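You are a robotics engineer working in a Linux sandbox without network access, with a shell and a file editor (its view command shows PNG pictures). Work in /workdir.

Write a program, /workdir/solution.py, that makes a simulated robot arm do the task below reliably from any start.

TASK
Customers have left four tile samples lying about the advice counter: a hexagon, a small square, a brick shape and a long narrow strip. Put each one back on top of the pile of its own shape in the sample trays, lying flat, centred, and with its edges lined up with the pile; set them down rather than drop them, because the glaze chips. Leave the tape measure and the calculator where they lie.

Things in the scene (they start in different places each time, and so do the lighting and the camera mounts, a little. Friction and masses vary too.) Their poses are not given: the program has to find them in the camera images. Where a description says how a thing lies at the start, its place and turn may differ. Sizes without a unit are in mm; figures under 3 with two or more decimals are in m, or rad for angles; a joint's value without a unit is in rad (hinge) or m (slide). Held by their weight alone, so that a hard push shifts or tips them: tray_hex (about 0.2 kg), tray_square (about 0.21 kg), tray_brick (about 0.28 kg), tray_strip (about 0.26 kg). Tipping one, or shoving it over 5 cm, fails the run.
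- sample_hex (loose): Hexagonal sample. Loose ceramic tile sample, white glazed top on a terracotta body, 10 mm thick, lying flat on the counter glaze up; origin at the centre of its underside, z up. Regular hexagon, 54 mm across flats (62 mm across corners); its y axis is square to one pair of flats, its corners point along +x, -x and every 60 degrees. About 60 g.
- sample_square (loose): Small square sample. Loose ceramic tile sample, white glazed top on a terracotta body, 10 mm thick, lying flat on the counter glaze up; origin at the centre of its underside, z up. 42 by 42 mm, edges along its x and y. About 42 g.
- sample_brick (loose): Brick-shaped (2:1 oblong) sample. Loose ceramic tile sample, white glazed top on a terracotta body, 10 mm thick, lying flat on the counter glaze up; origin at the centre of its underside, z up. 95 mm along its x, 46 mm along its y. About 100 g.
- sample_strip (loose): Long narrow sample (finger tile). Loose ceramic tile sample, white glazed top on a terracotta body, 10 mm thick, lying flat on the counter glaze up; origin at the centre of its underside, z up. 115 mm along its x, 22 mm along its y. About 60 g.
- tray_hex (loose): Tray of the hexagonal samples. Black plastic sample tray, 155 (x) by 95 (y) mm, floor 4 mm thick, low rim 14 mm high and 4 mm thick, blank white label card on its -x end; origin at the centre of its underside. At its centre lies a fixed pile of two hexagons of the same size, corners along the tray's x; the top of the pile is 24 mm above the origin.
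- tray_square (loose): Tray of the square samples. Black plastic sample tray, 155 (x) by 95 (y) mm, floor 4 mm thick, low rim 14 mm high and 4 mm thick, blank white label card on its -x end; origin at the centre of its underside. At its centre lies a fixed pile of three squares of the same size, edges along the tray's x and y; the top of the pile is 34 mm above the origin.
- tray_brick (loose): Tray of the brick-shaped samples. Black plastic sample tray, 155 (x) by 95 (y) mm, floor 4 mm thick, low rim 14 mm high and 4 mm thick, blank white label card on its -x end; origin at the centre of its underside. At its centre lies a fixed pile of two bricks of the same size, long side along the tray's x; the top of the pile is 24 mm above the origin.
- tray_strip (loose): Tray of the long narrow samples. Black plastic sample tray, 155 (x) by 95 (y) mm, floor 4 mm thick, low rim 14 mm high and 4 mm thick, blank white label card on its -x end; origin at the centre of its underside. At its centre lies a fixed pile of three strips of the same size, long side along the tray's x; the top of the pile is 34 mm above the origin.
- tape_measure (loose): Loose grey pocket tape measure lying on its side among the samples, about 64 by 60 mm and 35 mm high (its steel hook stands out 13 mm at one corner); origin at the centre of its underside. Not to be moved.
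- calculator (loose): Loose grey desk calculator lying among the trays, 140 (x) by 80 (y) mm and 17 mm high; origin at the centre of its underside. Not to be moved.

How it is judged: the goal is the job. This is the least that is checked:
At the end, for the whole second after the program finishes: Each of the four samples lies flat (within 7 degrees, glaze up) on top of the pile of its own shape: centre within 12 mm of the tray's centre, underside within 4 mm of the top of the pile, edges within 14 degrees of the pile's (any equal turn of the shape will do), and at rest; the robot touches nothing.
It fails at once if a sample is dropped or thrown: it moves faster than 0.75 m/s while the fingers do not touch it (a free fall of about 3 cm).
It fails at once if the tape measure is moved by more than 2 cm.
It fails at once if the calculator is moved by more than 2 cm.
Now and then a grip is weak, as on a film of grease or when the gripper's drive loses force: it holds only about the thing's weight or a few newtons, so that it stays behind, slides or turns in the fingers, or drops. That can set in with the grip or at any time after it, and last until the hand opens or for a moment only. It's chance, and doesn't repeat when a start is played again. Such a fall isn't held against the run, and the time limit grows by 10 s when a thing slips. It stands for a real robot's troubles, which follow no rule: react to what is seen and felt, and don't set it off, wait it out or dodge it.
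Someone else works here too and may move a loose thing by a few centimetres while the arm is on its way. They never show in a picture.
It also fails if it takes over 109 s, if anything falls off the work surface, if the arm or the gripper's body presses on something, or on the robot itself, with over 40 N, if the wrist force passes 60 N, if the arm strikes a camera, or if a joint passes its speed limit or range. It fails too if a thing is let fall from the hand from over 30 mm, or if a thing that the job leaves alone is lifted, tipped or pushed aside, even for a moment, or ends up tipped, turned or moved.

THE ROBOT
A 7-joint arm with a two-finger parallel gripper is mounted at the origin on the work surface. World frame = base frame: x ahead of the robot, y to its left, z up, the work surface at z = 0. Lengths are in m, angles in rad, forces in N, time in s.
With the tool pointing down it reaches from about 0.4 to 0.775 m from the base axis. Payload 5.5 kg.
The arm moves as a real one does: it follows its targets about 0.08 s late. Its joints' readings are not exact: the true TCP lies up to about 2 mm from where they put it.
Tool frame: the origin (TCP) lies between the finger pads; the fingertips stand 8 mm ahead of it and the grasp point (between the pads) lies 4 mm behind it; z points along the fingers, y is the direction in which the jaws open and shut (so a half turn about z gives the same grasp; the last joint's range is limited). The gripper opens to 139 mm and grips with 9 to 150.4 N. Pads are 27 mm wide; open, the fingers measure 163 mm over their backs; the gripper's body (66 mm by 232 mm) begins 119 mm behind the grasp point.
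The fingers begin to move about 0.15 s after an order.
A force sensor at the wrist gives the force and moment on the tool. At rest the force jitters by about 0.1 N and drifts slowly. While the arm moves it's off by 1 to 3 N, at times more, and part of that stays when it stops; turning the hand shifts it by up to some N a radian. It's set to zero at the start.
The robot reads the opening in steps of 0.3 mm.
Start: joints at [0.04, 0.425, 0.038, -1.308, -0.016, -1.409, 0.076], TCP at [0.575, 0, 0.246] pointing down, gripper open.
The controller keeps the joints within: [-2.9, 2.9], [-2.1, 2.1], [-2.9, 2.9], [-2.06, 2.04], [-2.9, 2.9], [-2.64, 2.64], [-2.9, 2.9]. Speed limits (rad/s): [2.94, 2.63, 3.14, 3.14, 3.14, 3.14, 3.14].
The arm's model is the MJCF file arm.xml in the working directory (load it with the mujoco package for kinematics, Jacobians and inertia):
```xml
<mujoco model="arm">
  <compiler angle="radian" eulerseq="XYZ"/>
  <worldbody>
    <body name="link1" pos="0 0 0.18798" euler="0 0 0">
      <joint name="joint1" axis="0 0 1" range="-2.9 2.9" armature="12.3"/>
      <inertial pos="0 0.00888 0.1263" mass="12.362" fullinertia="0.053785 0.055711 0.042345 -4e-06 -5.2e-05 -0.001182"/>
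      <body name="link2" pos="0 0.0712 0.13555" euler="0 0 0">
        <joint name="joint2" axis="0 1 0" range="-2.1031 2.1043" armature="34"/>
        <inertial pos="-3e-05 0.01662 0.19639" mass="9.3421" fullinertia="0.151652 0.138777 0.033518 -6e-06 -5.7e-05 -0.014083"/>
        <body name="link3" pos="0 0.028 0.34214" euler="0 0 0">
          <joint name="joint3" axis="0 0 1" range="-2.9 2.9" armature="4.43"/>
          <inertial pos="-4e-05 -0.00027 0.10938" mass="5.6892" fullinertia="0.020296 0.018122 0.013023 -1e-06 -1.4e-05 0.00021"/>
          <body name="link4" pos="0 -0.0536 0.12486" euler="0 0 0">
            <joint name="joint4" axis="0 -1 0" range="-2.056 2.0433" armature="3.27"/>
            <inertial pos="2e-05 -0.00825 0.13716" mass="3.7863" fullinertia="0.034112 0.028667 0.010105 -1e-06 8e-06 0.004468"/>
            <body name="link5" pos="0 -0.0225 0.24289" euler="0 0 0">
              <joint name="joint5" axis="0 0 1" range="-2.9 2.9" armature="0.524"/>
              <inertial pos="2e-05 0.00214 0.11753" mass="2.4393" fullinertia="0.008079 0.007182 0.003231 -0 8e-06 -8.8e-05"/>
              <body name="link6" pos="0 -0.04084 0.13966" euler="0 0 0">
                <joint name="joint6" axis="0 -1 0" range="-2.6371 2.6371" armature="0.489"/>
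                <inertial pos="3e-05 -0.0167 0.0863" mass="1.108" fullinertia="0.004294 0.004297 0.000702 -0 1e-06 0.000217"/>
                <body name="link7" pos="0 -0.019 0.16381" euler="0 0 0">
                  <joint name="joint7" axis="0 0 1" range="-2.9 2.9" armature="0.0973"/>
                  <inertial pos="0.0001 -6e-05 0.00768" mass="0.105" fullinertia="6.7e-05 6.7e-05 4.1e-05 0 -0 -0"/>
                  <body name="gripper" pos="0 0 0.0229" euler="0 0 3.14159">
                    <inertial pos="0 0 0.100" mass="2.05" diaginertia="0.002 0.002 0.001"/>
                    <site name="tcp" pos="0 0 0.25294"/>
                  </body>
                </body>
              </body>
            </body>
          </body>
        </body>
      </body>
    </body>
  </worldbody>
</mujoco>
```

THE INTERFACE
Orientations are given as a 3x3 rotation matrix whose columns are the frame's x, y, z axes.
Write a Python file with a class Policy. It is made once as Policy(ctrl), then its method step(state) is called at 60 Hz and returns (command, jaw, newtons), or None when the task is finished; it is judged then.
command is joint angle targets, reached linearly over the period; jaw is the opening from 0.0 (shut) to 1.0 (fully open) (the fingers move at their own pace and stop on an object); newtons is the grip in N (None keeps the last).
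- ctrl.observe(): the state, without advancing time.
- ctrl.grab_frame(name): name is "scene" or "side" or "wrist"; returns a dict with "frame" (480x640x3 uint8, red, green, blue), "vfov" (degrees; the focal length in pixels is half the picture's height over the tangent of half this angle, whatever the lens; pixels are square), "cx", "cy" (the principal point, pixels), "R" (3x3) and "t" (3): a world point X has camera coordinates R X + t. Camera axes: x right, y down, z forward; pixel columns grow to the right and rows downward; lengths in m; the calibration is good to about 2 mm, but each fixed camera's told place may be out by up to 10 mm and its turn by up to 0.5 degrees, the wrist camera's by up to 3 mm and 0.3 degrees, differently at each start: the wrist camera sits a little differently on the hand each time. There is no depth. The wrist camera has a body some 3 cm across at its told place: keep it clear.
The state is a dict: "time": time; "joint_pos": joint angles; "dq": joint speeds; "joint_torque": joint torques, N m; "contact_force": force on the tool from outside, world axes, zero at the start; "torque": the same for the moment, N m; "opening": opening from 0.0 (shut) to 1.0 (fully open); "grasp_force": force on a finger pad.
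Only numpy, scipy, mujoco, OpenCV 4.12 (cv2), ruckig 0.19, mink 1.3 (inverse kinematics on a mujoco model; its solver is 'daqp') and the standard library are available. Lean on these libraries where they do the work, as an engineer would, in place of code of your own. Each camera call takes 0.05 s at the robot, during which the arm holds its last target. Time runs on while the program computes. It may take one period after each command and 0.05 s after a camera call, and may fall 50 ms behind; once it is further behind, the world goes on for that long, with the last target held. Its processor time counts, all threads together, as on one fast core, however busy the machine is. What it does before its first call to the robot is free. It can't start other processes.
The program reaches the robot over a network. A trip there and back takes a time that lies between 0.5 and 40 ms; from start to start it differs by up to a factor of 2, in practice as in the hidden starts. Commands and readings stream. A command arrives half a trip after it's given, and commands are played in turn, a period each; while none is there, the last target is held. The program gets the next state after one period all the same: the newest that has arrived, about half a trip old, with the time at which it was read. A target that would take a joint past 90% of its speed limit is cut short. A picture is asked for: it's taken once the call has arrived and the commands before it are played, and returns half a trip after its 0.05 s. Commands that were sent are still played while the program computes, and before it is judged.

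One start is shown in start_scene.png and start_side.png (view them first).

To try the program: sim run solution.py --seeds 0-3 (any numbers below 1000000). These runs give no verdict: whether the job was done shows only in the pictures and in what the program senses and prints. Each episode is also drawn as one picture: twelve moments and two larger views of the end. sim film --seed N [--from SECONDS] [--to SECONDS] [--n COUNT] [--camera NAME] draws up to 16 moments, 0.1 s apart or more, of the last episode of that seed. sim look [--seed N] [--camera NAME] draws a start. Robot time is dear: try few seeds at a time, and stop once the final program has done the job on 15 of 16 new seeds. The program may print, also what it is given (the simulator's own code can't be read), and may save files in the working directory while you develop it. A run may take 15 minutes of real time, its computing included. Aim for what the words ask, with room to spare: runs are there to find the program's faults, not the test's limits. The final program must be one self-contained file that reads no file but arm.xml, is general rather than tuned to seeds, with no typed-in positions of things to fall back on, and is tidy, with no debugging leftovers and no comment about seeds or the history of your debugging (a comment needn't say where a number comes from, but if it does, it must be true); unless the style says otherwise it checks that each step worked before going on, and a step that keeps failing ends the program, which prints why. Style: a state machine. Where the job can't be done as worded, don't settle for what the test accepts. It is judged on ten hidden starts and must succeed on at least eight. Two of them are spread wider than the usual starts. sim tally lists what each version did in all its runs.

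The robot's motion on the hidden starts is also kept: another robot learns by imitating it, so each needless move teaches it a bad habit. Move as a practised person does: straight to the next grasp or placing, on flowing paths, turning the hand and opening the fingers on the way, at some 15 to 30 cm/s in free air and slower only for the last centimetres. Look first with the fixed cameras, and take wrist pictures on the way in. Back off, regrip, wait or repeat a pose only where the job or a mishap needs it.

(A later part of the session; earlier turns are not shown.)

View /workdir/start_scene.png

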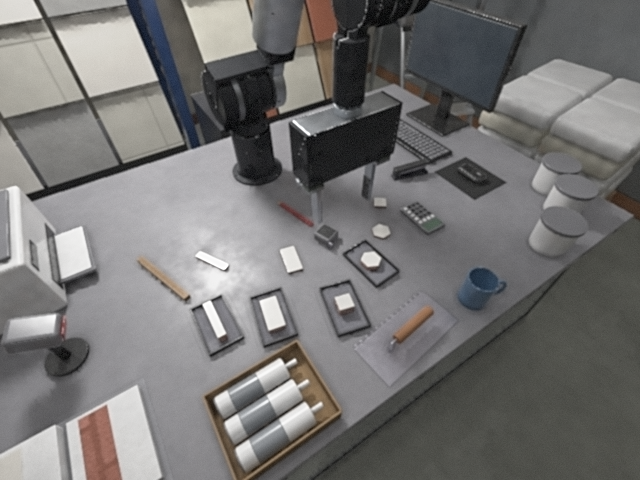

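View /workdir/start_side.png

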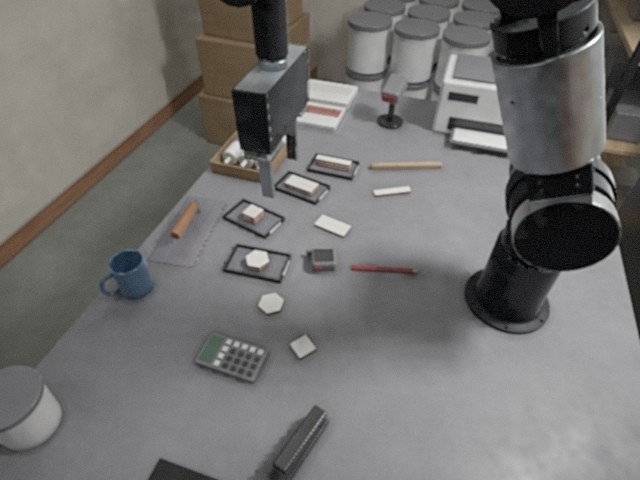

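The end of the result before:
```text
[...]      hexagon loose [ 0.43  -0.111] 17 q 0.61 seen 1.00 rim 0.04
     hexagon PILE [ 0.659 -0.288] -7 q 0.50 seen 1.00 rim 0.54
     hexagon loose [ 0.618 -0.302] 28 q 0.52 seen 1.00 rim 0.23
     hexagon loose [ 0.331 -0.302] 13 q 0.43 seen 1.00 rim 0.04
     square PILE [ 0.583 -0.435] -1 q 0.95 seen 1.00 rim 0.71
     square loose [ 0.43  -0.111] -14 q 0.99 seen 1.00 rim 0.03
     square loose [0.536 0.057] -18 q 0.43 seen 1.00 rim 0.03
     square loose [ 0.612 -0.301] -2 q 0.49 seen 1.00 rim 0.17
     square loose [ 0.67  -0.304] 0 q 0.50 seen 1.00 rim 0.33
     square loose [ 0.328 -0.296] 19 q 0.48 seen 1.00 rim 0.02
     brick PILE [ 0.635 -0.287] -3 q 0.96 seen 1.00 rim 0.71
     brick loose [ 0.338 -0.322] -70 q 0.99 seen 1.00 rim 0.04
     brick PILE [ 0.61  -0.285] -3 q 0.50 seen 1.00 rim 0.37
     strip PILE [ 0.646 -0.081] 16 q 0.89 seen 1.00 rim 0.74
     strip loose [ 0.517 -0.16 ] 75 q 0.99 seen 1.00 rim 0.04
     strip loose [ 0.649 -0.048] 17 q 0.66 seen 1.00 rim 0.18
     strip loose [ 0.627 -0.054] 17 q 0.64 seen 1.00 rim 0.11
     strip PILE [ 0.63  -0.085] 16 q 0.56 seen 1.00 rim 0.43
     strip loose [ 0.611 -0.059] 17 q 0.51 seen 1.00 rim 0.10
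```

```bash
cd /workdir; python - <<'E'
s=open('dev/p2_vision.py').read()
s=s[:s.index('def sightings(view):')]
s+='''def tray_edges(view, shape, pose):
    return PILE_EDGES[shape] + view.rim_as_seen(pose)


@dataclass
class Sighting:
    shape: Shape
    is_pile: bool
    pose: np.ndarray
    score: float
    view: View


def sightings(view, shapes):
    """All that looks like a loose sample or a pile in one fixed picture."""
    corner, size, cell, z = (0.14, -0.66), (132, 264), 0.005, 0.02
    slopes = view.slopes(corner, size, cell, z)
    for shape in shapes:
        yaws = np.linspace(0, shape.period, round(shape.period * shape.length / 0.016), endpoint=False)
        for x, y, yaw in search([slopes], [SAMPLE_EDGES[shape]], corner, cell, yaws, 7):
            guess = slide_along_ray(view, pose_at(x, y, 0, yaw), z, THICKNESS)
            if not REACH[0] < np.hypot(x, y) < REACH[1] or view.glaze(SAMPLE_EDGES[shape], guess) < 0.3:
                continue
            loose = fit_flat(view, SAMPLE_EDGES[shape], guess, (2, 2, 2))
            if loose.quality < 0.7 or loose.seen < 0.6:
                continue
            pile = slide_along_ray(view, loose.pose, THICKNESS, shape.pile_top)
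            pile = fit_flat(view, PILE_EDGES[shape], pile, (2, 2))
            turns = [pile.pose @ pose_at(yaw=k * shape.period) for k in range(shape.symmetry // 2)]
            rim = max((view.judge(view.rim_as_seen(p), p) for p in turns), key=lambda fit: fit.quality)
            if rim.quality > 0.4:
                yield Sighting(shape, True, rim.pose, pile.quality * pile.seen ** 0.3, view)
            else:
                yield Sighting(shape, False, loose.pose, loose.quality * loose.seen ** 0.3, view)


def identify(views, shapes):
    """Map (shape, is pile) to the sightings of that thing, at most one for each picture."""
    ranked = sorted((s for view in views for s in sightings(view, shapes)), key=lambda s: -s.score)
    things = {}
    for new in ranked:
        key = new.shape, new.is_pile
        here = [k for k, group in things.items() if gap(group[0].pose, new.pose) < 0.042]
        if not here and key not in things and new.score > 0.8:
            things[key] = [new]
        elif key in here and all(old.view is not new.view for old in things[key]):
            things[key].append(new)
    return things


def mean_pose(group):
    pose = group[0].pose.copy()
    pose[:3, 3] = np.mean([s.pose[:3, 3] for s in group], axis=0)
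    return pose


def candidates_near(view, layers, guess, period):
    """Flat poses that a thing may have taken if it was moved by up to some centimetres."""
    cell, half = 0.0025, 0.08 + max(np.hypot(*layer.points[:, :2].T).max() for layer in layers)
    corner, size = guess[:2, 3] - half, [int(2 * half / cell)] * 2
    slopes = [view.slopes(corner, size, cell, guess[2, 3] + layer.points[0, 2]) for layer in layers]
    span = min(period / 2, 0.6)
    yaws = yaw_of(guess) + np.linspace(-span, span, 13)
    poses = [pose_at(x, y, guess[2, 3], yaw) for x, y, yaw in search(slopes, layers, corner, cell, yaws, 4)]
    return [pose for pose in poses if gap(pose, guess) < 0.08]


def track_sample(view, shape, guess):
    """The sample near its last known pose in a wrist picture, or None."""
    edges = SAMPLE_EDGES[shape]
    fit = fit_flat(view, edges, guess, (20, 12, 6, 3, 2))
    if fit.quality < 0.85 or fit.seen < 0.45:
        fits = [fit] + [fit_flat(view, edges, pose) for pose in candidates_near(view, [edges], guess, shape.period)]
        fit = max(fits, key=lambda f: f.quality * (f.seen > 0.3))
    return fit if fit.quality > 0.7 and fit.seen > 0.3 else None


def fit_tray(view, shape, guess, reaches=(6, 4, 3, 2, 2)):
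    pose = refine([view], tray_edges(view, shape, guess), guess, LYING_FLAT, reaches)
    pile, rim = view.judge(PILE_EDGES[shape], pose), view.judge(view.rim_as_seen(pose), pose, 2.0)
    share = min(pile.seen, 0.5) * (pile.quality > 0)
    return Fit(pose, share * pile.quality + (1 - share) * min(1, rim.quality / 0.7), pile.seen)


def track_tray(view, shape, guess):
    """The tray near its last known pose in a wrist picture, or None."""
    fit = fit_tray(view, shape, guess, (16, 10, 6, 3, 2))
    if fit.quality < 0.8:
        poses = candidates_near(view, [PILE_EDGES[shape], RIM_EDGES], guess, np.pi)
        fit = max([fit] + [fit_tray(view, shape, pose) for pose in poses], key=lambda f: f.quality)
    return fit if fit.quality > 0.55 else None


class Surroundings:
    """The free room on the counter around a sample, in the sample's frame."""
    CELL, HALF = 0.002, 0.12

    def __init__(self, shape, seen_from):
        size = int(2 * self.HALF / self.CELL)
        axis = np.arange(size) * self.CELL - self.HALF
        grid = np.c_[np.tile(axis, size), np.repeat(axis, size), np.full(size * size, 0.005)]
        # A spot is taken only if it looks so from every side: the rest is parallax.
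        taken, known = np.ones((size, size), bool), np.zeros((size, size), bool)
        for view, pose in seen_from:
            pixels = view.project(transform(pose, grid)).reshape(size, size, 2)
            clear = view.in_sight(pixels)
            colours = cv2.GaussianBlur(view.read(view.rgb, pixels), (0, 0), 0.8)
            level = np.log(colours + np.float32(10))
            counter = np.log(cv2.medianBlur(colours, 61) + np.float32(10))
            outlines = cv2.morphologyEx(level, cv2.MORPH_GRADIENT, np.ones((3, 3))).max(axis=2) > 0.14
            odd = (outlines | (np.abs(level - counter).max(axis=2) > 0.25)).astype(np.uint8)
            taken &= (cv2.morphologyEx(odd, cv2.MORPH_CLOSE, np.ones((5, 5))) > 0) | ~clear
            known |= clear
        own = np.ones((size, size), np.uint8)
        cv2.fillConvexPoly(own, self.cells(shape.outline).astype(np.int32), 0)
        beyond_shadow = ndimage.distance_transform_edt(own) * self.CELL > 0.013
        taken = ndimage.binary_opening(taken & known & beyond_shadow)
        taken[0, 0] = True
        self.distance = ndimage.distance_transform_edt(~taken) * self.CELL

    def cells(self, points):
        return np.round((points[:, :2] + self.HALF) / self.CELL).astype(int)

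    def room(self, grip, opening):
        """The least distance from the open fingers to a neighbour."""
        xs = np.linspace(-1, 1, 7) * FINGER_WIDTH / 2
        ys = opening / 2 + np.linspace(0, FINGER_THICKNESS, 4)
        footprint = np.array([[x, side * y, 0] for x in xs for y in ys for side in (-1, 1)])
        columns, rows = self.cells(transform(grip, footprint)).T
        return self.distance[rows, columns].min()


'''
open('dev/p2_vision.py','w').write(s)
E
cat > dev/tv.py <<'E'
exec(open('dev/p1_head.py').read()+open('dev/p2_vision.py').read())
import pickle,glob,time,sys
D=[pickle.load(open(f,'rb')) for f in sorted(glob.glob('data/start_*.pkl'))]
hand=pose_at(.5746,0,.238)
rows=[]
for i,d in enumerate(D):
    t=time.process_time(); vs=[View(d[c]) for c in ('scene','side')]
    for v in vs: v.hide_hand(hand,.139,.008)
    th=identify(vs,SHAPES); t1=time.process_time()
    row=[];txt=''
    for sh in SHAPES:
        g=th[sh,False]; S=Surroundings(sh,[(s.view,s.pose @ pose_at(yaw=yaw_of(g[0].pose)-yaw_of(s.pose)-wrap(yaw_of(g[0].pose)-yaw_of(s.pose),sh.period))) for s in g])
        txt+=' '+str([round(S.room(pose_at(yaw=k*sh.period),sh.width+.016)*1e3) for k in range(sh.symmetry//2)])
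        axis=np.arange(120)*.002-.12; grid=np.c_[np.tile(axis,120),np.repeat(axis,120),np.full(14400,.005)]
        im=g[0].view.read(g[0].view.rgb,g[0].view.project(transform(g[0].pose,grid)).reshape(120,120,2)); im2=im.copy(); im2[S.distance==0]=(255,0,0)
        row+= [im,im2]
    rows.append(np.hstack(row))
    print(i,round(t1-t,2),round(time.process_time()-t1,2),len(th),' '.join('%s%s:%s'%(k[0].name[:3],'P' if k[1] else '',','.join('%.2f'%s.score for s in g)) for k,g in th.items()),txt)
    w=View(d['wrist']); w.hide_hand(hand,.139,.003)
    for (sh,p),g in th.items():
        m=mean_pose(g)
        if w.in_sight(w.project(m[None,:3,3]))[0]:
            t=time.process_time(); f=(track_tray if p else track_sample)(w,sh,m)
            print('     ',sh.name,p,f and ((f.pose-m)[:2,3].round(4)*1e3,round(f.quality,2),round(f.seen,2)),round(time.process_time()-t,3))
cv2.imwrite('pics/z.png',cv2.resize(np.vstack(rows),None,fx=1.3,fy=1.3)[...,::-1])
E
python dev/tv.py
```

View /workdir/pics/z.png

```text
0 0.86 0.05 8 bri:1.00 hex:0.99,0.99 squ:0.99,0.99 str:0.98 squP:0.97,0.94 hexP:0.97,0.94 briP:0.97,0.93 strP:0.94,0.88  [34, 16, 34] [132, 132] [54] [42]
      hexagon False (array([ 5.3, -8.6]), np.float64(0.96), np.float64(0.77)) 0.004
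      brick True (array([ 6.2, -8.8]), np.float64(0.94), np.float64(1.0)) 0.007
      strip True (array([ 5.5, -7.1]), np.float64(0.84), np.float64(0.83)) 0.007
1 0.83 0.05 8 bri:1.00,0.99 hex:1.00,0.99 squ:0.99,0.99 str:0.99 squP:0.98,0.96 strP:0.98,0.92 briP:0.98,0.96 hexP:0.95,0.93  [63, 28, 38] [46, 19] [58] [83]
      hexagon False (array([ 9.2, -3.7]), np.float64(0.99), np.float64(1.0)) 0.004
      brick True (array([ 7.8, -3.3]), np.float64(0.99), np.float64(1.0)) 0.008
      hexagon True (array([ 8.3, -4.5]), np.float64(0.99), np.float64(1.0)) 0.006
2 0.81 0.05 8 str:1.00,0.98 briP:1.00,0.93 hex:0.99,0.97 bri:0.99,0.97 hexP:0.98,0.88 squ:0.98 squP:0.97,0.95 strP:0.94,0.83  [20, 14, 14] [38, 49] [43] [64]
      hexagon False (array([-5.4,  3. ]), np.float64(0.97), np.float64(1.0)) 0.004
      square True (array([-4.7,  1.2]), np.float64(0.89), np.float64(1.0)) 0.008
      strip True (array([-4.7,  2.5]), np.float64(0.96), np.float64(1.0)) 0.009
3 0.78 0.05 8 bri:0.99,0.97 briP:0.99,0.97 hexP:0.98,0.91 squ:0.98,0.96 squP:0.98,0.88 hex:0.97 str:0.97,0.94 strP:0.93,0.91  [54, 28, 18] [25, 16] [70] [68]
      brick True (array([-4.5,  3.3]), np.float64(0.98), np.float64(1.0)) 0.007
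      square False (array([-3.3,  3.7]), np.float64(0.98), np.float64(1.0)) 0.003
      strip False (array([-2.9,  4.7]), np.float64(0.96), np.float64(0.72)) 0.004
      strip True (array([-2.1,  5.6]), np.float64(0.96), np.float64(0.61)) 0.007
4 0.77 0.06 8 bri:0.99,0.98 squ:0.99,0.97 str:0.99,0.96 hex:0.99,0.95 squP:0.98,0.95 strP:0.98 hexP:0.97,0.90 briP:0.96,0.86  [56, 20, 31] [49, 48] [10] [54]
      brick False (array([ -7.5, -10.2]), np.float64(0.95), np.float64(0.74)) 0.006
      hexagon False (array([-5.6, -9.9]), np.float64(0.97), np.float64(1.0)) 0.004
      strip True (array([-1.7, -9.3]), np.float64(0.87), np.float64(1.0)) 0.008
      hexagon True (array([ -5.5, -10.9]), np.float64(0.87), np.float64(1.0)) 0.008
      brick True (array([-4. , -9.9]), np.float64(0.91), np.float64(0.64)) 0.008
5 0.86 0.05 8 str:0.99,0.99 hex:0.99,0.99 squ:0.98,0.98 bri:0.98 briP:0.98,0.97 hexP:0.98,0.92 squP:0.97,0.95 strP:0.94  [40, 36, 42] [66, 63] [60] [68]
      brick True (array([ 0.5, -1.9]), np.float64(0.92), np.float64(1.0)) 0.009
      square True (array([ 2.8, -1.9]), np.float64(0.92), np.float64(1.0)) 0.007
6 0.83 0.06 8 hex:0.99,0.98 squ:0.99,0.97 str:0.99,0.98 bri:0.98,0.97 squP:0.98,0.95 briP:0.98,0.78 strP:0.98,0.92 hexP:0.97,0.94  [17, 39, 7] [14, 18] [62] [54]
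      square False (array([-0.3, -8.3]), np.float64(0.97), np.float64(1.0)) 0.004
      square True (array([ 0.5, -7.8]), np.float64(0.98), np.float64(1.0)) 0.006
      brick True (array([-0.1, -9. ]), np.float64(0.99), np.float64(1.0)) 0.006
      strip True (array([-0.3, -7.8]), np.float64(0.85), np.float64(1.0)) 0.006
7 0.89 0.05 8 str:1.00,0.98 hex:0.99,0.97 strP:0.99,0.91 squP:0.99,0.90 bri:0.98,0.91 squ:0.98,0.95 hexP:0.97,0.90 briP:0.97,0.97  [10, 12, 42] [2, 16] [72] [23]
      strip False (array([-3.7, -4. ]), np.float64(0.93), np.float64(1.0)) 0.003
      strip True (array([-3.6, -3.8]), np.float64(0.96), np.float64(1.0)) 0.005
      square True (array([-2.5, -3. ]), np.float64(0.95), np.float64(1.0)) 0.004
      hexagon True (array([-3. , -4.4]), np.float64(0.95), np.float64(1.0)) 0.005
8 1.0 0.07 8 briP:0.99 squ:0.99,0.97 str:0.99,0.97 hex:0.99,0.98 bri:0.99,0.97 strP:0.99,0.93 hexP:0.98,0.91 squP:0.98,0.93  [128, 150, 120] [48, 72] [42] [40]
      brick True (array([-13.7,   4.7]), np.float64(0.99), np.float64(1.0)) 0.01
      brick False (array([-6.4, 10.9]), np.float64(0.96), np.float64(0.83)) 0.006
      square True (array([-5.2, 10.9]), np.float64(0.89), np.float64(1.0)) 0.008
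9 1.0 0.06 8 str:0.99,0.99 hex:0.99,0.98 squ:0.99,0.97 bri:0.99 squP:0.98,0.98 briP:0.97,0.84 hexP:0.96,0.95 strP:0.96,0.94  [57, 68, 53] [17, 40] [41] [47]
      square False (array([  5.4, -15.1]), np.float64(0.97), np.float64(0.91)) 0.006
      brick True (array([  6.4, -16.8]), np.float64(0.91), np.float64(0.99)) 0.182
      hexagon True (array([  3., -20.]), np.float64(0.88), np.float64(1.0)) 0.187
      strip True (array([  3.5, -17.4]), np.float64(0.87), np.float64(1.0)) 0.2
10 1.02 0.07 8 squ:1.00,0.99 str:1.00,0.99 hex:0.99,0.99 bri:0.99,0.99 briP:0.99,0.99 hexP:0.97,0.91 squP:0.97,0.97 strP:0.96,0.95  [26, 34, 36] [68, 72] [68] [83]
      hexagon False (array([ -1.8, -12.9]), np.float64(0.97), np.float64(1.0)) 0.006
      square True (array([ -1.7, -14.1]), np.float64(0.97), np.float64(1.0)) 0.008
11 1.03 0.07 8 hex:0.99,0.99 squ:0.99,0.99 bri:0.99,0.99 str:0.99,0.99 strP:0.99,0.89 briP:0.98,0.96 hexP:0.98,0.94 squP:0.97,0.95  [58, 93, 57] [42, 48] [130] [30]
      hexagon False (array([-5. ,  2.7]), np.float64(0.99), np.float64(1.0)) 0.006
      strip True (array([-6.8,  2.3]), np.float64(0.97), np.float64(1.0)) 0.009
      brick True (array([-8.9,  1.5]), np.float64(1.0), np.float64(0.47)) 0.008
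```

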